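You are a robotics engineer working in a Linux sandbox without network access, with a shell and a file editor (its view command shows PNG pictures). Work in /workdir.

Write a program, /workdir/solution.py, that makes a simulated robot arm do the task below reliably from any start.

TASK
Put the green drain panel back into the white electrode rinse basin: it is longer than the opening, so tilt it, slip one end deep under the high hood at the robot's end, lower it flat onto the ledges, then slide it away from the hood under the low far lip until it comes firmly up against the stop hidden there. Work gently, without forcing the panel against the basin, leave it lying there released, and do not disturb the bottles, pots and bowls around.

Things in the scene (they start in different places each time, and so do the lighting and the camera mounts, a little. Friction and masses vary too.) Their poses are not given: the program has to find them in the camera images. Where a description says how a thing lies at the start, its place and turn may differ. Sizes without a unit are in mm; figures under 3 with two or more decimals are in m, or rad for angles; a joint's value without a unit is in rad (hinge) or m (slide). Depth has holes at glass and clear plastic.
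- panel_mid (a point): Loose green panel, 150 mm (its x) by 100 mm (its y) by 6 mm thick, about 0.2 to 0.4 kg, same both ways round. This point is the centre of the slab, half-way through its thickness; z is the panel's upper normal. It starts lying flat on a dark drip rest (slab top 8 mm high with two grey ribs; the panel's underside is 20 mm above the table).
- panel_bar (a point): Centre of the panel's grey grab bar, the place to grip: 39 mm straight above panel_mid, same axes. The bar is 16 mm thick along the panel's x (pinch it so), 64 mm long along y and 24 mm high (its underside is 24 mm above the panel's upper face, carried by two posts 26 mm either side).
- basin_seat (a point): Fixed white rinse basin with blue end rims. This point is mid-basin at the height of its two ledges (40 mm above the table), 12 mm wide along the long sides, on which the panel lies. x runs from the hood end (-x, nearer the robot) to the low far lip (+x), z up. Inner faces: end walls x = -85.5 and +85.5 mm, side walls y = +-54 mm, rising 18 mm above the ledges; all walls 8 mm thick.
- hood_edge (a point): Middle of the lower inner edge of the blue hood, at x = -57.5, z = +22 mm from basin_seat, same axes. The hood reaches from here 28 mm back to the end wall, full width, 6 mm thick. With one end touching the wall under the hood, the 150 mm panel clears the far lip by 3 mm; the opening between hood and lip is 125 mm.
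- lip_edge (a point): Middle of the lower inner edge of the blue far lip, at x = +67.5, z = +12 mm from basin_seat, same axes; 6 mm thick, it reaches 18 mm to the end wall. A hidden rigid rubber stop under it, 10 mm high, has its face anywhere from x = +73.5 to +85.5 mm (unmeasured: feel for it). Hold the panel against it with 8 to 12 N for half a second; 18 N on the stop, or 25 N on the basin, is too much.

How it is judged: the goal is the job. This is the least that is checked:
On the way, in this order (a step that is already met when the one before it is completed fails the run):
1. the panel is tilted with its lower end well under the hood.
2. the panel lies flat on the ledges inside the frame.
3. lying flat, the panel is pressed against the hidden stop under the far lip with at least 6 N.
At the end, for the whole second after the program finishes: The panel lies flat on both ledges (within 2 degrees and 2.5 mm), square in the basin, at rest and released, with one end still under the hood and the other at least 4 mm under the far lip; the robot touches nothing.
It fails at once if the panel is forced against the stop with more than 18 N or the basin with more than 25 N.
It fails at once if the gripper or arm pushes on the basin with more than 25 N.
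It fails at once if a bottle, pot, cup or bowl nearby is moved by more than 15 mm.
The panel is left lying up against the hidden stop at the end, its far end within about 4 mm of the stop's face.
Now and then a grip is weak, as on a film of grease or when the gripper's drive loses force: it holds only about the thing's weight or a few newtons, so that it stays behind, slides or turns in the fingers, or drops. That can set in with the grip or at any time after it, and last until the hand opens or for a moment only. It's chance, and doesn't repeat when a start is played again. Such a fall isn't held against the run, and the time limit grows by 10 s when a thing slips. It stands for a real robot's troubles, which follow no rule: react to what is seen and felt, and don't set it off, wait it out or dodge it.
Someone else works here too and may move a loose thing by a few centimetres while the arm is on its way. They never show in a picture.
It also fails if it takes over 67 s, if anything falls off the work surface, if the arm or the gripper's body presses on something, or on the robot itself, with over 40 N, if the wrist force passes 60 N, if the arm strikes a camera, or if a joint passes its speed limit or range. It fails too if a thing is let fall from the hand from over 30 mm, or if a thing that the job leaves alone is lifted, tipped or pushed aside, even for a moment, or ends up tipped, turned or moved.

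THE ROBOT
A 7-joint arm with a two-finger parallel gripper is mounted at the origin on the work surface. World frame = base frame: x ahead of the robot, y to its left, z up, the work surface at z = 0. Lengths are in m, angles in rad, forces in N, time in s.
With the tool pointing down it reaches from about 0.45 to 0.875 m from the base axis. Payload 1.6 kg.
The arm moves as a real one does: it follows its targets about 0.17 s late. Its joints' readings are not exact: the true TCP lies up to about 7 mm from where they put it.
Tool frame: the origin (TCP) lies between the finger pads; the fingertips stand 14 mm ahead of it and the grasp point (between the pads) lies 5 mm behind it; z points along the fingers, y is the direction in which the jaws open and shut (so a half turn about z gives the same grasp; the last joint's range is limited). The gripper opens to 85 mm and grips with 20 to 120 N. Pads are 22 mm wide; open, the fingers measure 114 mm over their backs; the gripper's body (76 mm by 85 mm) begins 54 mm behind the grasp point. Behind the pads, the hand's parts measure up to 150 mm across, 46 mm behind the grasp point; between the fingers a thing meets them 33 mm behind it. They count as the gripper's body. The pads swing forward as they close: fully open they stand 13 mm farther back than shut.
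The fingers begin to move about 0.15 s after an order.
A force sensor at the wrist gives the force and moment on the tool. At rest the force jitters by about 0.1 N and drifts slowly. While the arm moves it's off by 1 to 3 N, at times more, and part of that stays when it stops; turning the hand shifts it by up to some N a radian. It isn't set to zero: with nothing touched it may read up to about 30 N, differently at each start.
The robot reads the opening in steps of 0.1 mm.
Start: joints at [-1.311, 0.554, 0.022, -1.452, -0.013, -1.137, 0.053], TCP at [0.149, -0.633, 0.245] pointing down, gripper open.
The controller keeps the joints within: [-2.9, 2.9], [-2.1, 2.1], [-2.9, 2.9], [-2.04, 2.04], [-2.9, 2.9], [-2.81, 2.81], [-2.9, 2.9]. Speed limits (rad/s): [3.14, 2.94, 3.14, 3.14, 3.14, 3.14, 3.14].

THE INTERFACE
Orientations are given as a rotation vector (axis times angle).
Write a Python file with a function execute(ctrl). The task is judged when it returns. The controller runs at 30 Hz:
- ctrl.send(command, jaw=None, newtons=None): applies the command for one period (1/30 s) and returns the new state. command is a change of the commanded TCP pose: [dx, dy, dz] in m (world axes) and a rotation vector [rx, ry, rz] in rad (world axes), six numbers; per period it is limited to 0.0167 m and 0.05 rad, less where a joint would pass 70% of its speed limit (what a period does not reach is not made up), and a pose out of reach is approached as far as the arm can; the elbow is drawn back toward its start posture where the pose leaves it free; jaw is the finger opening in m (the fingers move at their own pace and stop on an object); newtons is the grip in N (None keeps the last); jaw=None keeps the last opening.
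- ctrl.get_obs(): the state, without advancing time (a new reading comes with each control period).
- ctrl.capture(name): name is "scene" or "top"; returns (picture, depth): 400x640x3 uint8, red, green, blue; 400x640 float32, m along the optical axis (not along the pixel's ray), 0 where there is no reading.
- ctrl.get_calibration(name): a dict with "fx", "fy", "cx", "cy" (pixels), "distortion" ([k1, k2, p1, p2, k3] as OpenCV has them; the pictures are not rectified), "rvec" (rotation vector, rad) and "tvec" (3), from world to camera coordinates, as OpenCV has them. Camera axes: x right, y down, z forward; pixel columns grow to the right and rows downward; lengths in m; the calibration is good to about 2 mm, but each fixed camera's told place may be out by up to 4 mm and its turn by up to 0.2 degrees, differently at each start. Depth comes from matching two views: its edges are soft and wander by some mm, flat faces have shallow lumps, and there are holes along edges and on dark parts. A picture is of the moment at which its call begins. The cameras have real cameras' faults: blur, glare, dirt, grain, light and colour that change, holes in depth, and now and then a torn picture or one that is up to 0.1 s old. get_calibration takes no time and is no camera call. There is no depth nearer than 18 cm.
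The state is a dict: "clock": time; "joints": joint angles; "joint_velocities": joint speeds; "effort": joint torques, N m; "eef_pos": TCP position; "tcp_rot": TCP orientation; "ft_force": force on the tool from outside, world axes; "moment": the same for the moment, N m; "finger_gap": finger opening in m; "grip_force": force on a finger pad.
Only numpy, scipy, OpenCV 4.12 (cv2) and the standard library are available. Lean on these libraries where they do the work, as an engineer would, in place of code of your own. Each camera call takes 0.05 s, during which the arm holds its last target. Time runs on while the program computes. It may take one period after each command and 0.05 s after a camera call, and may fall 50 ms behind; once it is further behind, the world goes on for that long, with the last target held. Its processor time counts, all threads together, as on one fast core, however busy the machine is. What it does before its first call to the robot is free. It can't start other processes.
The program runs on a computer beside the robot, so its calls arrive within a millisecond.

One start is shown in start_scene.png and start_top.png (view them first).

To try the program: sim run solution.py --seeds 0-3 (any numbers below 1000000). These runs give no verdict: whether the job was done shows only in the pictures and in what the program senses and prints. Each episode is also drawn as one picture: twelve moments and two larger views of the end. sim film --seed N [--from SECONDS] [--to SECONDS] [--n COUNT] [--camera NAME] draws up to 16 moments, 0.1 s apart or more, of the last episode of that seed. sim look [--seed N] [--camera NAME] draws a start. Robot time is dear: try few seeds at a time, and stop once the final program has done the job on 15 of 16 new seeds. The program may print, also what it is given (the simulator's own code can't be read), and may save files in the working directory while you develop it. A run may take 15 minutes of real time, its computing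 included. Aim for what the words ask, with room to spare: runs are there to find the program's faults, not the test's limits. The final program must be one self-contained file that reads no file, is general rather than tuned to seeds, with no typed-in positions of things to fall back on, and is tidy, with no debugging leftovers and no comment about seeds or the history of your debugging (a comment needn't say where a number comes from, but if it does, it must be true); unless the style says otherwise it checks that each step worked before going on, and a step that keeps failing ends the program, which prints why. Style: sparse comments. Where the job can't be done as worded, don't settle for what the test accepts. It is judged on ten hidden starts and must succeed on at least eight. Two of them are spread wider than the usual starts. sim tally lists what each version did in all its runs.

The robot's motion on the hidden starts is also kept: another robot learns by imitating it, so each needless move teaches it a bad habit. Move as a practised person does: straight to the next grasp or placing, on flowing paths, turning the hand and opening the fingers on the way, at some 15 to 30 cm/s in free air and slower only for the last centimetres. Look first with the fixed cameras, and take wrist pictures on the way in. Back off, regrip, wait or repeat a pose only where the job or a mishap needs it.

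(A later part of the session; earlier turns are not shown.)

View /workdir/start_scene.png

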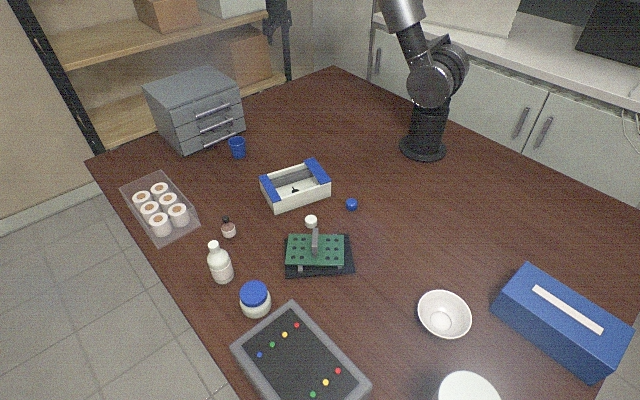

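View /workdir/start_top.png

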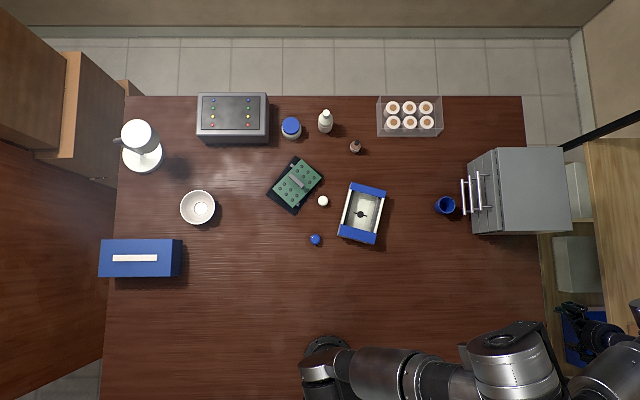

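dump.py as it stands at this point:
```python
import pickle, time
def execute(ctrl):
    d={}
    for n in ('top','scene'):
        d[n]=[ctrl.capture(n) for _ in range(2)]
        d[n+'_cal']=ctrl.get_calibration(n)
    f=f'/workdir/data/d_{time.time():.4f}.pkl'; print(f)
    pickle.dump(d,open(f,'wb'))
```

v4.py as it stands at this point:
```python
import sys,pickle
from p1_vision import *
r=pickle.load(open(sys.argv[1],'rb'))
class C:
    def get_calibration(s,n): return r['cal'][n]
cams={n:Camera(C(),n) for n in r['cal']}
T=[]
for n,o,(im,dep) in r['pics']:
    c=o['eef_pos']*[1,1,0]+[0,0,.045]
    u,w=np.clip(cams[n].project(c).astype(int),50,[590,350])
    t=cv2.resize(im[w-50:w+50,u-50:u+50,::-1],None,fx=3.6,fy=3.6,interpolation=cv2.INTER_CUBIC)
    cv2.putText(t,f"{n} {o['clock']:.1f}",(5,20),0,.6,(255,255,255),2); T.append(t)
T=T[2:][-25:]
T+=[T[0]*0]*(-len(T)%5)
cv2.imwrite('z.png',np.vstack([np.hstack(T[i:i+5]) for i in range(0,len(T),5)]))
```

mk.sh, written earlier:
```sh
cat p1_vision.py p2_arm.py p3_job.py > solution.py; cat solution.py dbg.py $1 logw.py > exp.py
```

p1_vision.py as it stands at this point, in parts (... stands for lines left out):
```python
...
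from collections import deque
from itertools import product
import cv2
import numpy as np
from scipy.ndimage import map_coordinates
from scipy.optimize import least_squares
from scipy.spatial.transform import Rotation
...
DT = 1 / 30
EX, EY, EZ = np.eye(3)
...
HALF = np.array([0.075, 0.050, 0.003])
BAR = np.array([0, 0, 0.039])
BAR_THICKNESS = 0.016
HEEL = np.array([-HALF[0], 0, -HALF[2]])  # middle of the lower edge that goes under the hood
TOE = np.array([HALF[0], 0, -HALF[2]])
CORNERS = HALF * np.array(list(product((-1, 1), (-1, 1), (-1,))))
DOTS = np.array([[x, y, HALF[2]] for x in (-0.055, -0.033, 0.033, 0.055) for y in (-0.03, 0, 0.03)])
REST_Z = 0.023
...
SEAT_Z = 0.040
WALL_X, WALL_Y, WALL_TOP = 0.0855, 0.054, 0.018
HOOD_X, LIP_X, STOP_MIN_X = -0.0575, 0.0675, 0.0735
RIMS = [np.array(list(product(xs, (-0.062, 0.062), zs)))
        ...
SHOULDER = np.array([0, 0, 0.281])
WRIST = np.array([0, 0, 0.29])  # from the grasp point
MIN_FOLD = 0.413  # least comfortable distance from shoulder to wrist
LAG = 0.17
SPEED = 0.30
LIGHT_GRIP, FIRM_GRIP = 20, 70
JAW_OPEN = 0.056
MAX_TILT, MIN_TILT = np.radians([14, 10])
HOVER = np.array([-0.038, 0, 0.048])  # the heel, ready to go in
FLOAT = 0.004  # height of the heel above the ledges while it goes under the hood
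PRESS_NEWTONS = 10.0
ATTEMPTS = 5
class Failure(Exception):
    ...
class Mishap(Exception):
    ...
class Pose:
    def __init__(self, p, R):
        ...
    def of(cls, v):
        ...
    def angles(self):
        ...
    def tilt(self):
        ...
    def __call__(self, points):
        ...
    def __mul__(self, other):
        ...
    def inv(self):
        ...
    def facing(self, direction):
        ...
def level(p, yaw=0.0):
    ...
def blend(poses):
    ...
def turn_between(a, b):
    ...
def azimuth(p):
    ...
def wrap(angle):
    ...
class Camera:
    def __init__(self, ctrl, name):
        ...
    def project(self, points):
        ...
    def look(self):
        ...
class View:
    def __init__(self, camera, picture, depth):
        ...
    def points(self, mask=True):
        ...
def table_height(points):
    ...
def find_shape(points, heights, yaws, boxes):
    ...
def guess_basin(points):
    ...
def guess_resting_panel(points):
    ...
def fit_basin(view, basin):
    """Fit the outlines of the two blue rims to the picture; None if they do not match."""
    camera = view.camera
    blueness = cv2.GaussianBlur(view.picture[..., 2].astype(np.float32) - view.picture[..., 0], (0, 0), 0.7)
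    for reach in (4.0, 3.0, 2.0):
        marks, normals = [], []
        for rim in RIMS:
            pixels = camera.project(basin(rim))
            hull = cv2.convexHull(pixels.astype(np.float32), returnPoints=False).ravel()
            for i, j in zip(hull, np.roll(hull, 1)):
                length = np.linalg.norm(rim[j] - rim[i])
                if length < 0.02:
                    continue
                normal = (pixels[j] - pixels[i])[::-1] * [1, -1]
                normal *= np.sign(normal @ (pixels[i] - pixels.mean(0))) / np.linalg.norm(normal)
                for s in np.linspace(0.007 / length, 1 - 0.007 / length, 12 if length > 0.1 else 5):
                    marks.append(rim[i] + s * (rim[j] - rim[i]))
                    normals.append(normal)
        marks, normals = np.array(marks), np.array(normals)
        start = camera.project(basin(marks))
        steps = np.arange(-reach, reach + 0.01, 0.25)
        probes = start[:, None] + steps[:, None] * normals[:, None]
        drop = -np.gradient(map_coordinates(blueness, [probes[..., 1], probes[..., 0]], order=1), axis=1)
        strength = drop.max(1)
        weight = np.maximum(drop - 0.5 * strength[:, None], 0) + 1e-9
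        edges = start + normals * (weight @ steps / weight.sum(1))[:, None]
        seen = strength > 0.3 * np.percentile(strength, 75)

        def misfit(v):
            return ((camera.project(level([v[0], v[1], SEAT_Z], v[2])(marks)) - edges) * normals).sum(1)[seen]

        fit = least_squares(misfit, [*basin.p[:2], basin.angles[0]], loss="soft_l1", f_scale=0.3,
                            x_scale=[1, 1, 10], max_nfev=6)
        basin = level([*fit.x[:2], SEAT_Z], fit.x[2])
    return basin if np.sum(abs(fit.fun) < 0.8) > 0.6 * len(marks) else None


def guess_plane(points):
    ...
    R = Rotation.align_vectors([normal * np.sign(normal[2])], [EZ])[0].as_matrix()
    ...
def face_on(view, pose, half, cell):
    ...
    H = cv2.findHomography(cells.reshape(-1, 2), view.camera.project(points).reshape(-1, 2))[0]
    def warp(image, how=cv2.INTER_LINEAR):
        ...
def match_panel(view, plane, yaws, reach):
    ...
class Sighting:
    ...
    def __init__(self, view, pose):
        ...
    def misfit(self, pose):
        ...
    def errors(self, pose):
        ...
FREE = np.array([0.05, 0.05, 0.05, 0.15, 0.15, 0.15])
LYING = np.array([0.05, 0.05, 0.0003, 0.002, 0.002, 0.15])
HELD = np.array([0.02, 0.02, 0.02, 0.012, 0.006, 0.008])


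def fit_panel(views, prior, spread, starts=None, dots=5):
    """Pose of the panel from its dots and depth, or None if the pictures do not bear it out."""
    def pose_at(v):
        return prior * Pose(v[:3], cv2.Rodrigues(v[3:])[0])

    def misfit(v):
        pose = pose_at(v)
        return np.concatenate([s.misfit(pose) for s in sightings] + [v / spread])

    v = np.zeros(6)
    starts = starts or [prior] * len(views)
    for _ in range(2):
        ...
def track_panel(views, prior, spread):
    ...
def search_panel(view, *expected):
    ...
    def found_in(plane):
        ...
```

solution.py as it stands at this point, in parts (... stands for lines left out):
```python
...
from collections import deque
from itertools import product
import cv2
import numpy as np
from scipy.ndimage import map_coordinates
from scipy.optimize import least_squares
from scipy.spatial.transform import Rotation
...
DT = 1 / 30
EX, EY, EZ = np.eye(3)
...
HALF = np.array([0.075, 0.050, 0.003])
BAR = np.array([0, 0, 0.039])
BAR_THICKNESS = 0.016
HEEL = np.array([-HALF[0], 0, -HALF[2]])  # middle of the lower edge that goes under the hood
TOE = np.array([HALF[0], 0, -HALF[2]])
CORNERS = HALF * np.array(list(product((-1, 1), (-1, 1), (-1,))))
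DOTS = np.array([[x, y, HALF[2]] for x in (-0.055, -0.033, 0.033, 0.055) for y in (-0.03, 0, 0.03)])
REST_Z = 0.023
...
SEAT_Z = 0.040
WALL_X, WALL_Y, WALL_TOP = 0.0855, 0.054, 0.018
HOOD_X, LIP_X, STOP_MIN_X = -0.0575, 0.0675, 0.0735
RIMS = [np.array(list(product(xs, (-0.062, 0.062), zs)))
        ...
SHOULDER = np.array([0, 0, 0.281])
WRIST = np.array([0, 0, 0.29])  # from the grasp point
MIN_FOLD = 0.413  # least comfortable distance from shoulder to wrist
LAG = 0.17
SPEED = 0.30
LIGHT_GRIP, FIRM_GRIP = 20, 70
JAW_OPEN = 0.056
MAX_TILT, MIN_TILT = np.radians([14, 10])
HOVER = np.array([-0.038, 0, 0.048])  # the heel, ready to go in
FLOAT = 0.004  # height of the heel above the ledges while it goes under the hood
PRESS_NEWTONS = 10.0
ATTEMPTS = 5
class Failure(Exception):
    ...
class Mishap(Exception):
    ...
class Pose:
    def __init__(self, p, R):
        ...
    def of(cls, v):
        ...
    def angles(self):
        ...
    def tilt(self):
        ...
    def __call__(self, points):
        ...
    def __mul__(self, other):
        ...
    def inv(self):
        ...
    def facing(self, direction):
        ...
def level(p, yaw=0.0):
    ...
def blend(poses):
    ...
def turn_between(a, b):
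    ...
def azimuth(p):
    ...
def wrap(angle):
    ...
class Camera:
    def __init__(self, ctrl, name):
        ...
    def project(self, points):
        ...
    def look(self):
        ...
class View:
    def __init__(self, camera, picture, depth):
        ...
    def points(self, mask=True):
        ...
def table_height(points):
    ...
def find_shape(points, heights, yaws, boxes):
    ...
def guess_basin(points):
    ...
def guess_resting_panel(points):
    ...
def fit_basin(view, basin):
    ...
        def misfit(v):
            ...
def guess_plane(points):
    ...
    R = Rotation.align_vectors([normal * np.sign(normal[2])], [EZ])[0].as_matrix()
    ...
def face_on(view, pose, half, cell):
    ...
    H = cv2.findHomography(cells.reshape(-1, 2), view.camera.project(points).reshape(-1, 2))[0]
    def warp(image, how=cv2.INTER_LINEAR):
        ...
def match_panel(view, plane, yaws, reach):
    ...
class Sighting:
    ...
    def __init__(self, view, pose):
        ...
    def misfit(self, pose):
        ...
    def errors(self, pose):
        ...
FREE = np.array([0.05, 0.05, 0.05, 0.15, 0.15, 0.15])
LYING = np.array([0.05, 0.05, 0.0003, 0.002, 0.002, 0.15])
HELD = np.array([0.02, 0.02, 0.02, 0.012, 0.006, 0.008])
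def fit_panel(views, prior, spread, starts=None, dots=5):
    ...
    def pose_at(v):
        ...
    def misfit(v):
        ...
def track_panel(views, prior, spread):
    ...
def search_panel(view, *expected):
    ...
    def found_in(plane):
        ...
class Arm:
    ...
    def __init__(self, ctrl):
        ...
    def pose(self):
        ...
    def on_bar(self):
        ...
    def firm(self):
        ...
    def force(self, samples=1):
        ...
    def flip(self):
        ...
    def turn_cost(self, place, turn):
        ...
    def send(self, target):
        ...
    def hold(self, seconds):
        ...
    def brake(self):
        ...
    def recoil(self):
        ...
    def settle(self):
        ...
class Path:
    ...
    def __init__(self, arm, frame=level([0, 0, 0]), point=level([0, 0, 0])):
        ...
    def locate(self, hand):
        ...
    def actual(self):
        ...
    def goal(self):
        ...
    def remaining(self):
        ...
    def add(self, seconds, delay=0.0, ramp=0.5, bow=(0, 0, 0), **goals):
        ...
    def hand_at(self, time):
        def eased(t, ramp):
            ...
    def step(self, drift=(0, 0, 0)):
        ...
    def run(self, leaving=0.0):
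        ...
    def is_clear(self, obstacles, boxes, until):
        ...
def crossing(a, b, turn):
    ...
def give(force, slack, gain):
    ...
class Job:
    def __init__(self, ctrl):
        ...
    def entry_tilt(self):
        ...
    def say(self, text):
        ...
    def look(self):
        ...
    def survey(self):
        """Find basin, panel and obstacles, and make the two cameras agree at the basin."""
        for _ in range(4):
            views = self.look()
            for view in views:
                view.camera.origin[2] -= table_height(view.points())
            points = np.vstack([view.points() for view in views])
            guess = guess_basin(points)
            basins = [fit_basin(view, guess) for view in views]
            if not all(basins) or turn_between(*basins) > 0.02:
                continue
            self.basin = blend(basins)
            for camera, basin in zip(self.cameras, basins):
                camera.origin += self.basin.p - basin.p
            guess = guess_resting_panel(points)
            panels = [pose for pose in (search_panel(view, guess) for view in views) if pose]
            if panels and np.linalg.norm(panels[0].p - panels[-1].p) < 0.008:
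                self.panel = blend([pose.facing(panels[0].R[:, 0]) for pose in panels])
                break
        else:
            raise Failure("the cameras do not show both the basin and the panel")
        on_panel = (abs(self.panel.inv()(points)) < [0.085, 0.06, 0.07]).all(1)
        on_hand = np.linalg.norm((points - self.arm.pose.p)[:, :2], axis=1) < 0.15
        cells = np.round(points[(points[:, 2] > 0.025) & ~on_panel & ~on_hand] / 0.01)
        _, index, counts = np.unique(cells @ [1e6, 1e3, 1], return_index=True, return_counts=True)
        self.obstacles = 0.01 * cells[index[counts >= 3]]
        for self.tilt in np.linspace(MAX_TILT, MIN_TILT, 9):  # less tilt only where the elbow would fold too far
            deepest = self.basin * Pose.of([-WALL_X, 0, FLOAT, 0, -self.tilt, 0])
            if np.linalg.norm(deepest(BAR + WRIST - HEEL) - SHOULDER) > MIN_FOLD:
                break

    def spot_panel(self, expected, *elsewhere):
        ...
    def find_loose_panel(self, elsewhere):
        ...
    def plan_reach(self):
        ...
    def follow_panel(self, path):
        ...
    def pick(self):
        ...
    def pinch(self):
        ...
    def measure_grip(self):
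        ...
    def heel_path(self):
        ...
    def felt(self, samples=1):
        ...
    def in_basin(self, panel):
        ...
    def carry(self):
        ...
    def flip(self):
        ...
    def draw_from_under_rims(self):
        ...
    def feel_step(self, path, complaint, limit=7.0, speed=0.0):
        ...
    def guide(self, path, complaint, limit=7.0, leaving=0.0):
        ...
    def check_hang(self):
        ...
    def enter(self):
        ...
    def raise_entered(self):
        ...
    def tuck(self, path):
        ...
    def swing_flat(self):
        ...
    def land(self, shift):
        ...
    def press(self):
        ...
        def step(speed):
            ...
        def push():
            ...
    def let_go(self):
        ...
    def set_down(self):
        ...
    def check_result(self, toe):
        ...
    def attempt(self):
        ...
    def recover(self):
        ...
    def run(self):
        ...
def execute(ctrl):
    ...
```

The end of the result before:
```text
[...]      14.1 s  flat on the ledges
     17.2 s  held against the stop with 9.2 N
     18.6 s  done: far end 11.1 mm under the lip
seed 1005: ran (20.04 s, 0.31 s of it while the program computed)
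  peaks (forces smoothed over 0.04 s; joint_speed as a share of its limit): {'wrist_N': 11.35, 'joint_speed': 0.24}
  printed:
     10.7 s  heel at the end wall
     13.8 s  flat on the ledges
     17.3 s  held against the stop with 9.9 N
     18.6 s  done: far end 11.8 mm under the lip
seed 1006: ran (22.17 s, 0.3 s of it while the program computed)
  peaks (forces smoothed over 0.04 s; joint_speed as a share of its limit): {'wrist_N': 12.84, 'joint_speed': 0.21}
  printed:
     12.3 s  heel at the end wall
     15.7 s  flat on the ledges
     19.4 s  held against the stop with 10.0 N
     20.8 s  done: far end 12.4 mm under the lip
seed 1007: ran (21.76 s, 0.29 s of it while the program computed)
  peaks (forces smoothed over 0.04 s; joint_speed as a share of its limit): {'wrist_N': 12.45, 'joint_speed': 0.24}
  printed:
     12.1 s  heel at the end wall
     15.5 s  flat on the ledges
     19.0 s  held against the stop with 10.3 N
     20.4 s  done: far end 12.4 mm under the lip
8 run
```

```bash
cd /workdir; sim run dump.py --seeds 1001 | grep -E "^seed|pkl" | paste - - | awk '{print $2,$NF}' >> seeds.txt; cat > t5.py <<'E'
from p1_vision import *
import pickle,sys
np.set_printoptions(precision=1,suppress=True,linewidth=200)
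class C:
    def __init__(s,d): s.d=d
    def get_calibration(s,n): return s.d[n+'_cal']
f=lambda q: q and np.r_[q.p*1e3,np.degrees(q.angles)]
d=pickle.load(open(dict(l.split() for l in open('seeds.txt'))[sys.argv[1]+':'],'rb'))
vs=[View(Camera(C(d),n),*d[n][0]) for n in('scene','top')]
for v in vs: h=table_height(v.points()); v.camera.origin[2]-=h; print(h)
pts=np.vstack([v.points() for v in vs]); g=guess_basin(pts); e=guess_resting_panel(pts); print(f(g),f(e))
for v in vs: print(f(fit_basin(v,g)),f(search_panel(v,e)))
cv2.imwrite('z.png',np.hstack([cv2.resize(v.picture[70:370,130:500,::-1],None,fx=2.5,fy=2.5) for v in vs]))
E
python3 t5.py 1001
```

View /workdir/z.png

```text
-0.0025299642227226693
-0.0063859087429427586
[551.2  69.   40.    9.    0.    0. ] [ 454.4 -189.6   23.   150.     0.     0. ]
[546.2  66.   40.   12.3   0.    0. ] [ 452.9 -186.4   23.   154.5    0.    -0. ]
None [ 455.7 -189.9   23.1  154.1    0.    -0. ]
```

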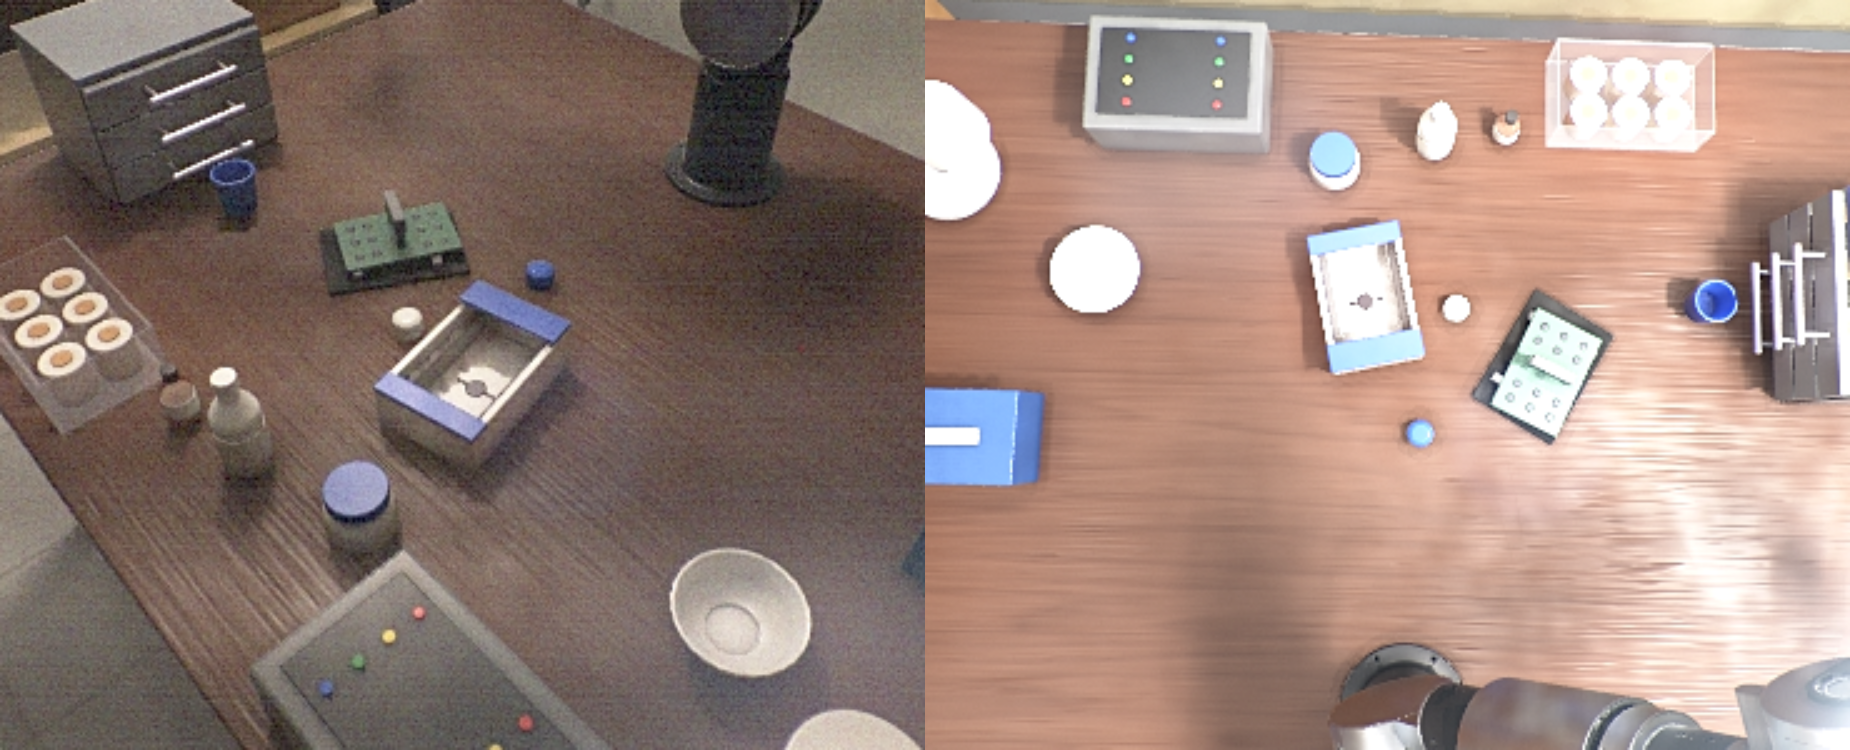

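```bash
cd /workdir; sed 's/^    return basin if np.sum/    print(len(marks),seen.sum(),basin.p,np.degrees(basin.angles[0]),fit.nfev,"\\n",fit.fun.round(1),"\\n",strength.round())\n    return basin if np.sum/' p1_vision.py > pv_dbg.py; sed 's/p1_vision/pv_dbg/' t5.py > t6.py; python3 t6.py 1001
```

```text
-0.0025299642227226693
-0.0063859087429427586
[551.2  69.   40.    9.    0.    0. ] [ 454.4 -189.6   23.   150.     0.     0. ]
68 68 [0.5 0.1 0. ] 12.332246504632282 4 
 [-0.3 -0.3 -0.3 -0.2 -0.1  0.  -0.1 -0.  -0.1 -0.1 -0.2 -0.3 -0.2 -0.1 -0.1 -0.  -0.1  0.1 -0.   0.4  0.8  0.7  0.4  0.5  0.4  0.7  0.8  0.8  0.7 -0.1 -0.2 -0.1 -0.1 -0.3 -0.4 -0.4 -0.3 -0.3 -0.4
 -0.3 -0.3 -0.5 -0.4 -0.5 -0.2 -0.  -0.3 -0.1 -0.3 -0.3 -0.3 -0.4 -0.4 -0.5 -0.4 -0.3  0.3  0.6  0.6  0.5  0.5  0.4  0.2 -0.1 -0.4 -0.5 -0.5  0.8] 
 [8. 8. 8. 7. 8. 8. 8. 8. 8. 7. 7. 7. 6. 7. 7. 8. 7. 5. 5. 5. 5. 6. 5. 6. 6. 6. 5. 5. 5. 7. 7. 7. 7. 6. 5. 5. 5. 5. 5. 5. 5. 5. 5. 4. 4. 5. 5. 5. 5. 5. 5. 6. 6. 6. 6. 6. 5. 5. 4. 5. 5. 5. 5. 4. 4. 4.
 4. 4.]
[546.2  66.   40.   12.3   0.    0. ] [ 452.9 -186.4   23.   154.5    0.    -0. ]
68 68 [0.6 0.1 0. ] 11.772374253182745 6 
 [-1.1 -1.1 -1.  -1.1 -1.  -1.2 -1.  -1.1 -1.1 -1.  -1.1 -0.9 -1.1 -0.8 -1.1 -0.9 -1.1 -0.6 -0.8 -0.9 -0.7 -0.6  0.3 -0.5 -0.6 -0.3  0.3  0.4  0.3  0.2  0.1 -0.3 -0.2  0.4 -0.9 -0.8 -0.8 -0.8 -0.9
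  0.1 -0.5  0.1  0.4  0.1  0.6  0.1  0.6  0.1 -0.6 -0.5 -0.1 -1.  -1.  -1.1 -1.2 -1.2 -1.1 -0.8 -1.1 -0.8 -1.1 -0.8 -1.1 -0.8 -1.1 -0.9 -0.8 -0.8] 
 [15. 12. 14. 15. 12. 13. 12. 14. 12. 12. 12. 12. 12. 11. 11. 12. 12. 13. 15. 14. 12. 15.  5.  9.  9.  9.  8.  6.  9.  6. 10.  9. 10.  9. 12. 11. 13. 14. 14.  8.  8.  8.  6.  8.  7.  7.  6.  7.  7.
  8.  5. 12. 14. 14. 13. 12. 14. 13. 13. 12. 13. 11. 12. 12. 12. 12. 11. 14.]
None [ 455.7 -189.9   23.1  154.1    0.    -0. ]
```

```bash
cd /workdir; python3 - <<'E'
def sub(s,a,b):
    assert a in s,a
    return s.replace(a,b)
s=open('p1_vision.py').read()
a=s.index("        def misfit(v):\n            return ((camera"); b=s.index("        basin = level([*fit.x")
s=s[:a]+'''        inner = (abs(marks[:, 0]) < 0.08) & (abs(marks[:, 1]) < 0.06)

        def misfit(v):
            swell = np.where(inner, v[3], v[4])  # exposure makes the rims look wider or narrower
            offsets = camera.project(level([v[0], v[1], SEAT_Z], v[2])(marks)) - edges
            return np.r_[((offsets * normals).sum(1) + swell)[seen], 0.3 * v[3:]]

        fit = least_squares(misfit, [*basin.p[:2], basin.angles[0], 0, 0], loss="soft_l1", f_scale=0.3,
                            x_scale=[1, 1, 10, 300, 300], max_nfev=10)
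'''+s[b:]
s=sub(s,"abs(fit.fun) < 0.8","abs(fit.fun[:-2]) < 0.8")
open('p1_vision.py','w').write(s)
E
python3 t5.py 1001; sim run dump.py --seeds 100-159 | grep -E "^seed|pkl" | paste - - | awk '{print $2,$NF}' >> seeds.txt
cat > t7.py <<'E'
import pickle,sys,numpy as np
import solution as S
class C:
    def __init__(s,d): s.d=d; s.k=0
    def get_calibration(s,n): return s.d[n+'_cal']
    def capture(s,n): s.k+=1; return s.d[n][((s.k-1)//2)%2]
    def get_obs(s): return dict(clock=0,eef_pos=np.array([.149,-.632,.244]),tcp_rot=np.array([-2.4627,1.9488,.002]),ft_force=np.zeros(3),joints=np.full(7,.053))
R=[]
for l in open('seeds.txt'):
    s,fn=l.split(); d=pickle.load(open(fn,'rb')); c=C(d); j=S.Job(c)
    try: j.survey()
    except S.Failure as e: print(s,e); continue
    vs=j.look(); B=[S.fit_basin(v,j.basin) for v in vs]; P=[S.search_panel(v,j.panel) for v in vs]
    p=j.plan_reach(); st=p.strokes
    if c.k>4 or not all(P+B): print(s,'captures',c.k,[x is not None for x in B+P]); continue
    R.append([np.degrees(S.turn_between(*B)),*((B[0].inv()(P[0].p)-B[1].inv()(P[1].p))[:2]*1e3),np.degrees(j.tilt),np.degrees(abs(st[0][0][3])),st[0][3]-st[1][2],st[1][3]])
    if R[-1][4]>90 or R[-1][5]<R[-1][6]-.3: print(s,np.round(R[-1],2))
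R=np.array(R); print(len(R),abs(R).mean(0).round(2),abs(R).max(0).round(2),R.min(0).round(2))
E
sh mk.sh; OMP_NUM_THREADS=1 python3 t7.py
```

```text
-0.0025299642227226693
-0.0063859087429427586
[551.2  69.   40.    9.    0.    0. ] [ 454.4 -189.6   23.   150.     0.     0. ]
[546.2  65.9  40.   12.4   0.    0. ] [ 452.9 -186.4   23.   154.5    0.    -0. ]
[551.4  63.1  40.   12.1   0.    0. ] [ 455.7 -189.9   23.1  154.1    0.    -0. ]
100: the cameras do not show both the basin and the panel
103: the cameras do not show both the basin and the panel
154: captures 4 [True, True, False, True]
98 [ 0.13  1.25  1.31 13.93 21.05  1.1   1.35] [ 0.48  6.45  5.21 14.   52.95  1.1   1.35] [ 0.   -2.21 -2.71 12.    0.95  1.1   1.35]
```

```bash
cd /workdir; for s in 100 103 154; do python3 t5.py $s; cp z.png z$s.png; done; python3 -c "
import cv2,numpy as np;cv2.imwrite('z.png',np.vstack([cv2.imread(f'z{s}.png')[:650] for s in (100,103,154)]))"
```

View /workdir/z.png

```text
-0.00594641244960159
-0.009502256391955788
[492.5 254.7  40.   18.    0.    0. ] [570. -60.  23.   0.   0.   0.]
None [449.1  52.7  23.    7.6   0.   -0. ]
[491.6 253.9  40.   16.1   0.    0. ] [565.3 -60.5  22.8  -4.6   0.    0. ]
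-0.00594641244960159
-0.009502256391955788
[492.5 254.7  40.   18.    0.    0. ] [570. -60.  23.   0.   0.   0.]
None [449.1  52.7  23.    7.6   0.   -0. ]
[491.6 253.9  40.   16.1   0.    0. ] [565.3 -60.5  22.8  -4.6   0.    0. ]
-0.0026146196895390217
-0.0023992756598363307
[586.6 172.2  40.  -12.    0.    0. ] [ 626.4 -155.6   23.    45.     0.     0. ]
[584.  168.5  40.  -10.5   0.    0. ] None
[584.6 175.8  40.  -10.4   0.    0. ] [ 626.4 -154.    22.9   40.8    0.     0. ]
```

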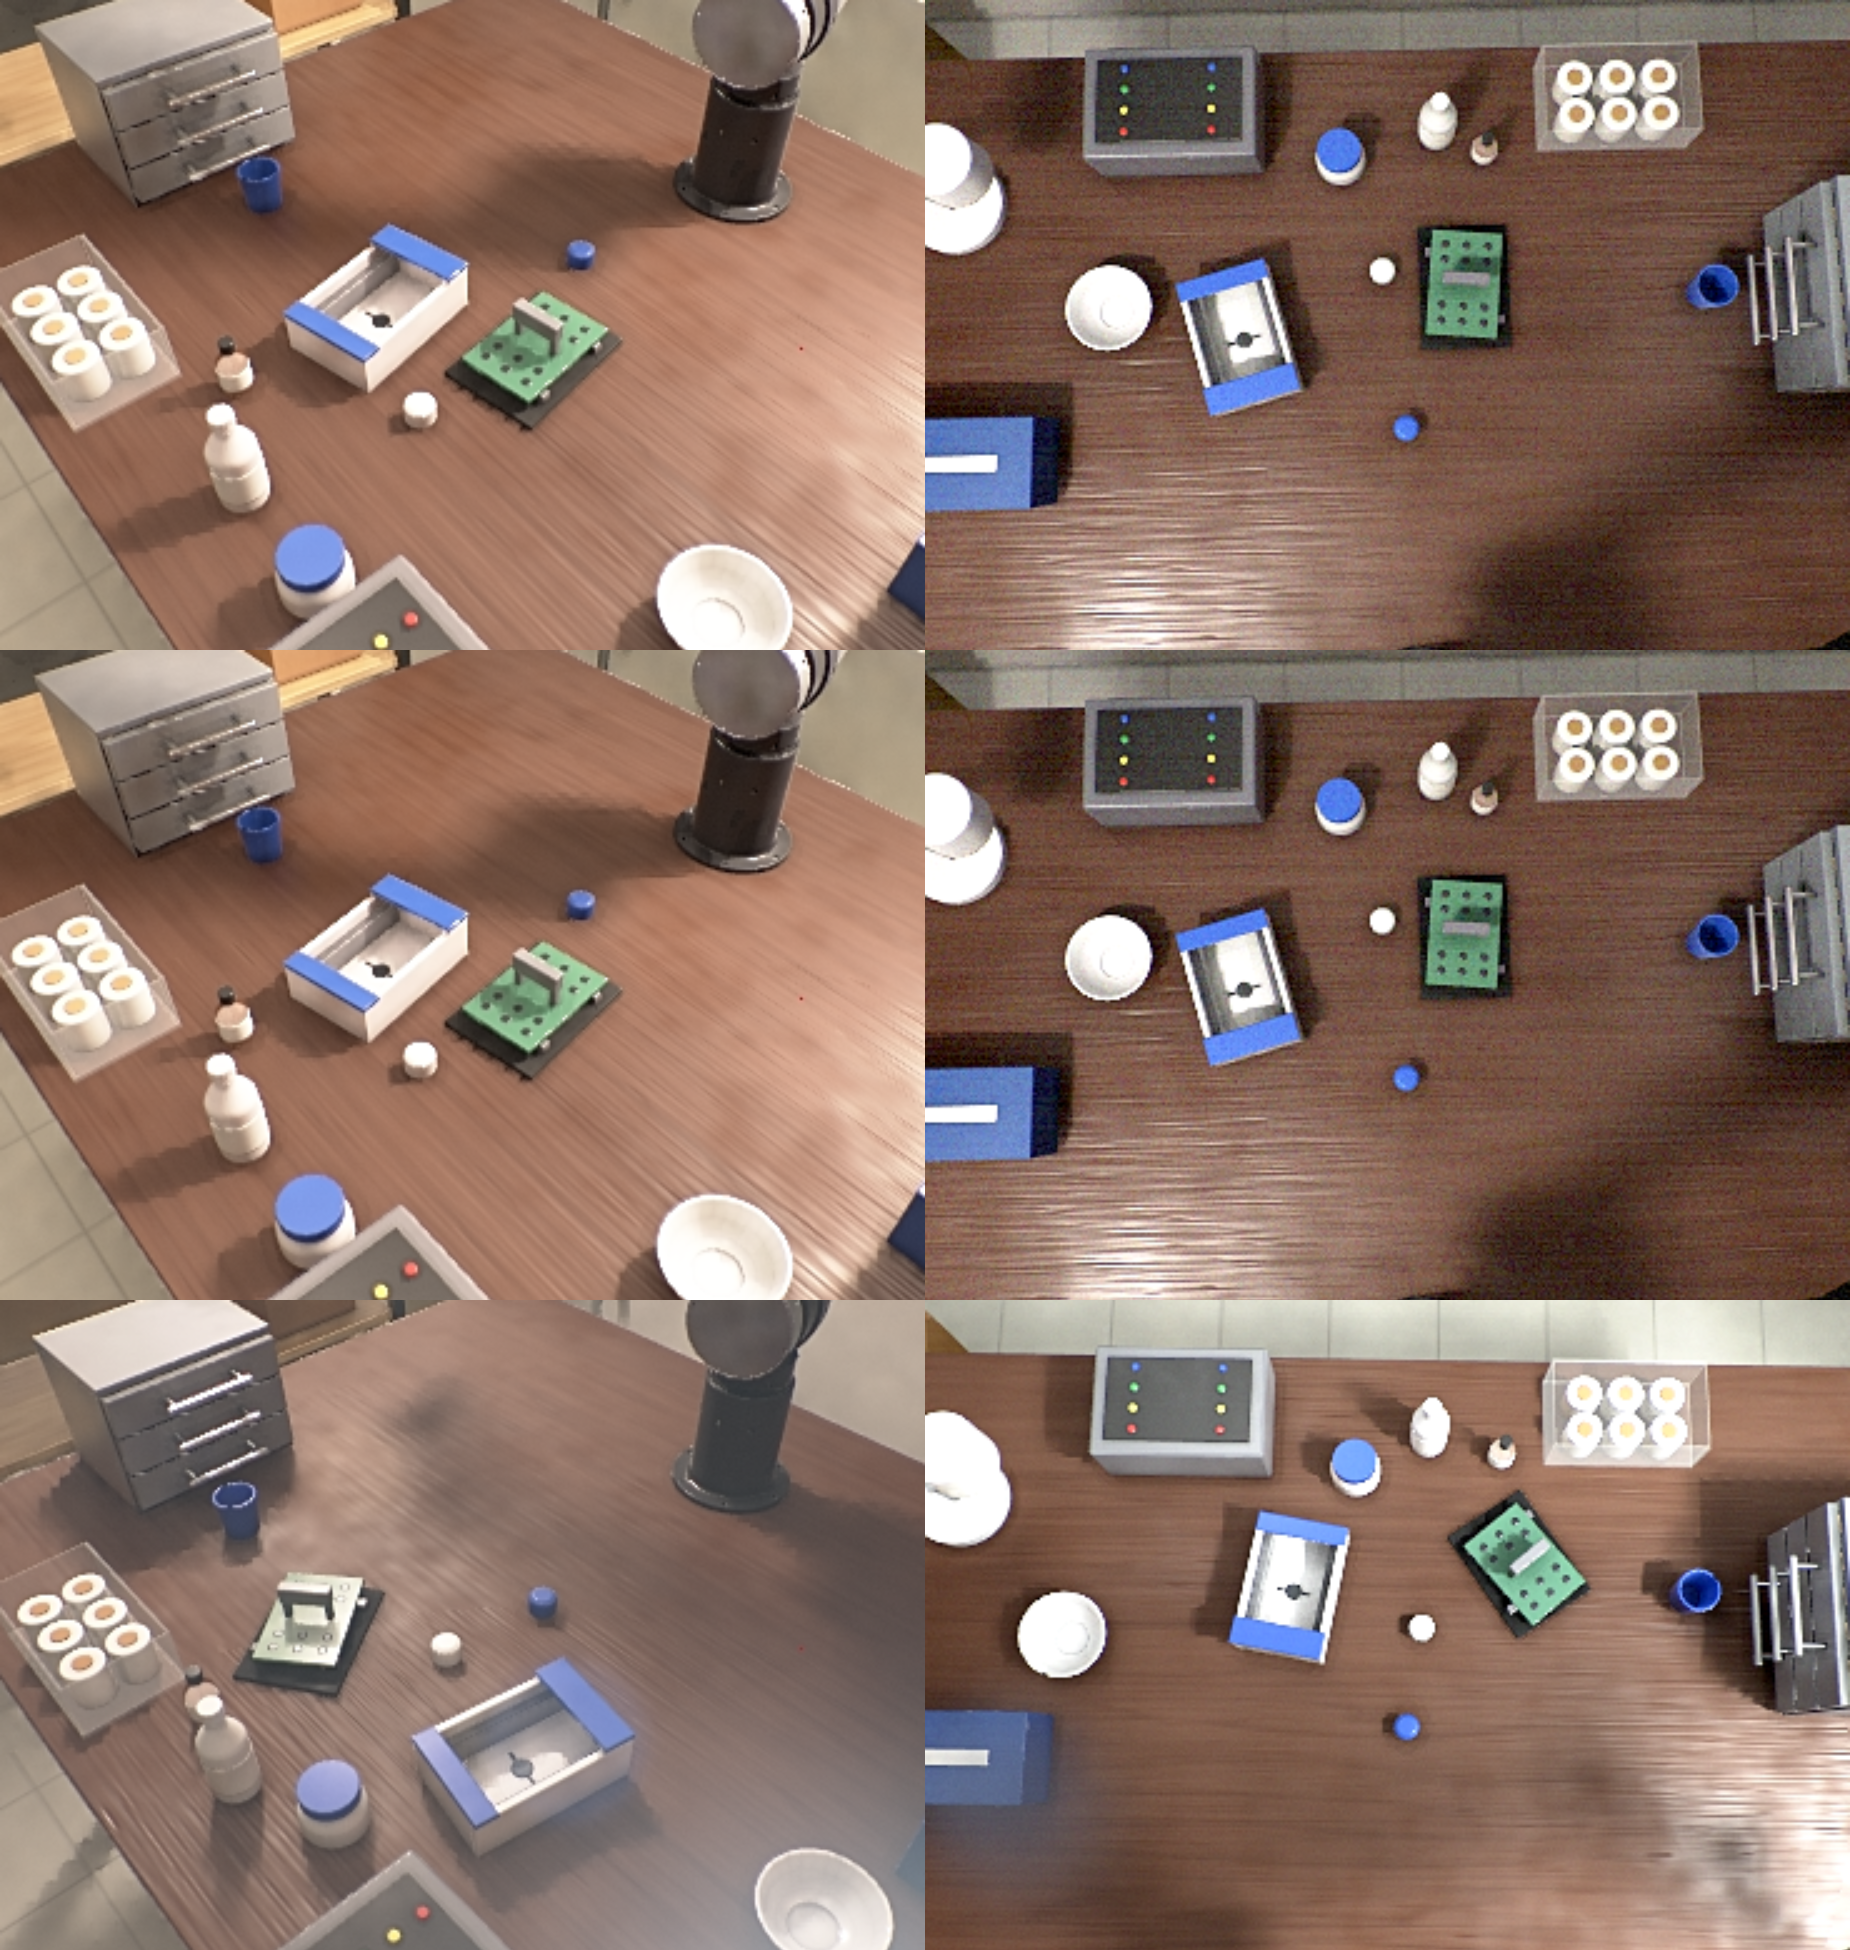

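```bash
cd /workdir; grep -E "^(100|103):" seeds.txt; sed -i 's/panels\[-1\].p) < 0.008/panels[-1].p) < 0.012/' p3_job.py; sh mk.sh; sim run solution.py --seeds 1001 | grep -v drawn; sim run solution.py --seeds 2000-2007 | grep -v "drawn\|printed"
```

```text
100: /workdir/data/d_1799222540.9136.pkl
103: /workdir/data/d_1799222540.9136.pkl
seed 1001: ran (24.98 s, 0.25 s of it while the program computed)
  peaks (forces smoothed over 0.04 s; joint_speed as a share of its limit): {'wrist_N': 15.35, 'joint_speed': 0.3}
  printed:
      8.6 s  the panel met something under the hood
     15.4 s  heel at the end wall
     17.9 s  flat on the ledges
     21.8 s  held against the stop with 9.9 N
     23.1 s  done by feel; the cameras could not confirm it
1 run
seed 2000: ran (20.76 s, 0.29 s of it while the program computed)
  peaks (forces smoothed over 0.04 s; joint_speed as a share of its limit): {'wrist_N': 10.11, 'joint_speed': 0.28}
     12.4 s  heel at the end wall
     15.6 s  flat on the ledges
     18.0 s  held against the stop with 9.5 N
     19.4 s  done: far end 10.0 mm under the lip
seed 2001: ran (24.13 s, 0.25 s of it while the program computed)
  peaks (forces smoothed over 0.04 s; joint_speed as a share of its limit): {'wrist_N': 11.78, 'joint_speed': 0.25}
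      5.6 s  the bar slipped in the fingers
     14.4 s  heel at the end wall
     17.9 s  flat on the ledges
     21.4 s  held against the stop with 10.2 N
     22.7 s  done: far end 11.8 mm under the lip
seed 2002: ran (23.31 s, 0.28 s of it while the program computed)
  peaks (forces smoothed over 0.04 s; joint_speed as a share of its limit): {'wrist_N': 12.42, 'joint_speed': 0.19}
     13.2 s  heel at the end wall
     16.7 s  flat on the ledges
     20.6 s  held against the stop with 9.8 N
     21.9 s  done: far end 12.9 mm under the lip
seed 2003: ran (22.37 s, 0.24 s of it while the program computed)
  peaks (forces smoothed over 0.04 s; joint_speed as a share of its limit): {'wrist_N': 14.71, 'joint_speed': 0.26}
     13.0 s  heel at the end wall
     16.7 s  flat on the ledges
     19.6 s  held against the stop with 9.9 N
     21.0 s  done: far end 8.8 mm under the lip
seed 2004: ran (21.48 s, 0.28 s of it while the program computed)
  peaks (forces smoothed over 0.04 s; joint_speed as a share of its limit): {'wrist_N': 13.59, 'joint_speed': 0.25}
     11.4 s  heel at the end wall
     14.6 s  flat on the ledges
     18.8 s  held against the stop with 10.1 N
     20.1 s  done: far end 18.1 mm under the lip
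seed 2005: ran (20.63 s, 0.3 s of it while the program computed)
  peaks (forces smoothed over 0.04 s; joint_speed as a share of its limit): {'wrist_N': 12.55, 'joint_speed': 0.23}
     10.9 s  heel at the end wall
     14.5 s  flat on the ledges
     17.9 s  held against the stop with 10.2 N
     19.2 s  done: far end 10.2 mm under the lip
seed 2006: ran (18.22 s, 0.28 s of it while the program computed)
  peaks (forces smoothed over 0.04 s; joint_speed as a share of its limit): {'wrist_N': 18.05, 'joint_speed': 0.27}
     10.4 s  heel at the end wall
     12.4 s  flat on the ledges
     15.5 s  held against the stop with 10.4 N
     16.8 s  done: far end 7.0 mm under the lip
seed 2007: ran (21.52 s, 0.26 s of it while the program computed)
  peaks (forces smoothed over 0.04 s; joint_speed as a share of its limit): {'wrist_N': 13.33, 'joint_speed': 0.27}
     11.8 s  heel at the end wall
     14.8 s  flat on the ledges
     18.8 s  held against the stop with 9.8 N
     20.1 s  done: far end 14.9 mm under the lip
8 run
```

```bash
cd /workdir; sh mk.sh; sim run exp.py --seeds 1001 | grep -v drawn | tee o1.txt;  sim run exp.py --seeds 2006 | grep -v drawn | tee o2.txt; python3 v4.py $(grep -o 'data/r_.*pkl' o1.txt); cp z.png za.png;  python3 v4.py $(grep -o 'data/r_.*pkl' o2.txt); python3 -c "
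import cv2,numpy as np;cv2.imwrite('z.png',np.vstack([cv2.imread('za.png')[:720],cv2.imread('z.png')[:720]]))"
```

View /workdir/z.png

```text
seed 1001: stopped at 30.37 s: the program stopped with an error, or used up its computing time (30.37 s, 1.0 s of it while the program computed)
  peaks (forces smoothed over 0.04 s; joint_speed as a share of its limit): {'wrist_N': 13.28, 'joint_speed': 0.3}
  printed:
    Traceback (most recent call last):
      File "/workdir/exp.py", line 1021, in execute
        finally: _pk.dump(dict(rows=L.rows,pics=L.pics,cal=L.cal),open(name,'wb'))
                 ~~~~~~~~^^^^^^^^^^^^^^^^^^^^^^^^^^^^^^^^^^^^^^^^^^^^^^^^^^^^^^^^^
    OSError: [Errno 27] File too large
    /workdir/data/r_870965.pkl
      basin [548.8  64.5  12.3] panel [ 454.3 -188.2  154.2] tilt 14.0 0.3833
      [pick 4.3] F [-1.2 -2.2 -1.5] [2.3 1.5 9.3] grip [ -2.   -2.1 -39.8   0.1   0.1   1.4] q [-0.1 -2.   1.6]
      [check_hang 6.6] F [-1.1 -0.8  0. ] [0.  0.  0.8] grip [  3.8   2.2 -39.6   0.2  -0.1  -0.3] q [ 0.1 -2.   1.5]
      [enter 8.2] F [-0.4 -0.2 -0.7] [0.7 0.9 0.8] heel [-45.2   0.3  10.8   0.  -14.    0. ]
      9.9 s  heel at the end wall
      [tuck 9.9] F [-0.7 -0.3 -0.6] [4.4 0.5 0.2] heel [-81.8   0.3   4.2   0.  -14.1  -0. ]
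      [swing_flat 11.4] F [-1.  -1.1 -1. ] [2.4 0.4 0.9] heel [-82.9   0.4   3.9   0.1  -0.4  -0.1]
     12.8 s  flat on the ledges
      [land 12.8] F [-3.6 -0.2  0. ] [0.4 0.6 3.1] heel [-81.2   0.3   1.2   0.    0.    0. ]
     16.8 s  held against the stop with 10.3 N
      [press 17.1] F [-11.1  -1.   -2.1] [ 0.5  1.3 11.5] heel [-64.6   0.2   1.3   0.   -0.    0.1]
      [check_result 18.1] F [0. 0. 0.] [0. 0. 0.] [ 6.4  0.   3.7 -0.5  3.1  0. ]
     18.1 s  the panel does not lie against the stop
      [pick 24.9] F [-0.7 -1.6 -0.6] [1.8 1.3 9.1] grip [  1.7   0.3 -36.5  -0.2   0.8  -0.2] q [-0.1 -1.8  1.5]
     26.1 s  flat on the ledges
      [land 26.1] F [ -1.3  -0.8 -10. ] [0.  0.3 0. ] heel [-70.9   0.9   3.1   0.   -0.1   0. ]
     28.4 s  held against the stop with 9.2 N
      [press 28.7] F [-11.3  -0.4   0. ] [0.5 2.6 6.1] heel [-66.4   1.    2.7  -0.   -0.1   0. ]
     29.8 s  done by feel; the cameras could not confirm it
      [check_result 29.8] F [0. 0. 0.] [0. 0. 0.] [ 6.3  0.6  5.2 -0.2  0.7 -0.2]
1 run
seed 2006: ran (20.02 s, 0.32 s of it while the program computed)
  peaks (forces smoothed over 0.04 s; joint_speed as a share of its limit): {'wrist_N': 14.46, 'joint_speed': 0.27}
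  printed:
    /workdir/data/r_156847.pkl
      basin [514.1 145.8  -4.9] panel [ 466.4 -181.4  163.9] tilt 14.0 0.4167
      [pick 4.5] F [-4.4 -1.8 -1.8] [1.6 1.6 3. ] grip [ -6.2  -2.6 -38.9   0.1   0.    0.2] q [-0.1 -2.   1.5]
      [check_hang 6.8] F [-0.6 -1.5  0. ] [0.  0.  0.9] grip [  2.6   1.4 -42.    0.2   0.1  -0.1] q [-0.2 -2.   2.1]
      [enter 8.4] F [-0.5 -0.8 -0.4] [0.5 0.4 0.4] heel [-45.4   0.9  10.4   0.1 -14.    0. ]
     10.5 s  heel at the end wall
      [tuck 10.5] F [-0.4 -0.5 -0.5] [4.4 0.6 0.7] heel [-84.6   0.9   3.9   0.1 -14.1   0. ]
      [swing_flat 12.0] F [-2.5 -1.3 -0.7] [2.1 0.6 1.2] heel [-86.2   0.8   3.5   0.   -0.3   0. ]
     14.3 s  flat on the ledges
      [land 14.3] F [-1.4 -0.3 -0. ] [0.3 0.2 2.1] heel [-84.3   0.9  -1.4   0.1  -0.    0. ]
     17.3 s  held against the stop with 10.1 N
      [press 17.6] F [-10.7  -0.9  -2.3] [ 0.2  0.6 13.3] heel [-75.8   0.6  -1.6   0.1  -0.1  -0.1]
     18.6 s  done: far end 7.7 mm under the lip
      [check_result 18.6] F [0. 0. 0.] [0. 0. 0.] [ 0.3  2.1  3.8 -0.1  0.4 -0.1]
1 run
Traceback (most recent call last):
  File "/workdir/v4.py", line 3, in <module>
    r=pickle.load(open(sys.argv[1],'rb'))
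_pickle.UnpicklingError: pickle data was truncated
Traceback (most recent call last):
  File "<string>", line 2, in <module>
    import cv2,numpy as np;cv2.imwrite('z.png',np.vstack([cv2.imread('za.png')[:720],cv2.imread('z.png')[:720]]))
                                               ~~~~~~~~~^^^^^^^^^^^^^^^^^^^^^^^^^^^^^^^^^^^^^^^^^^^^^^^^^^^^^^^^
ValueError: all the input array dimensions except for the concatenation axis must match exactly, but along dimension 1, the array at index 0 has size 1850 and the array at index 1 has size 1800
```

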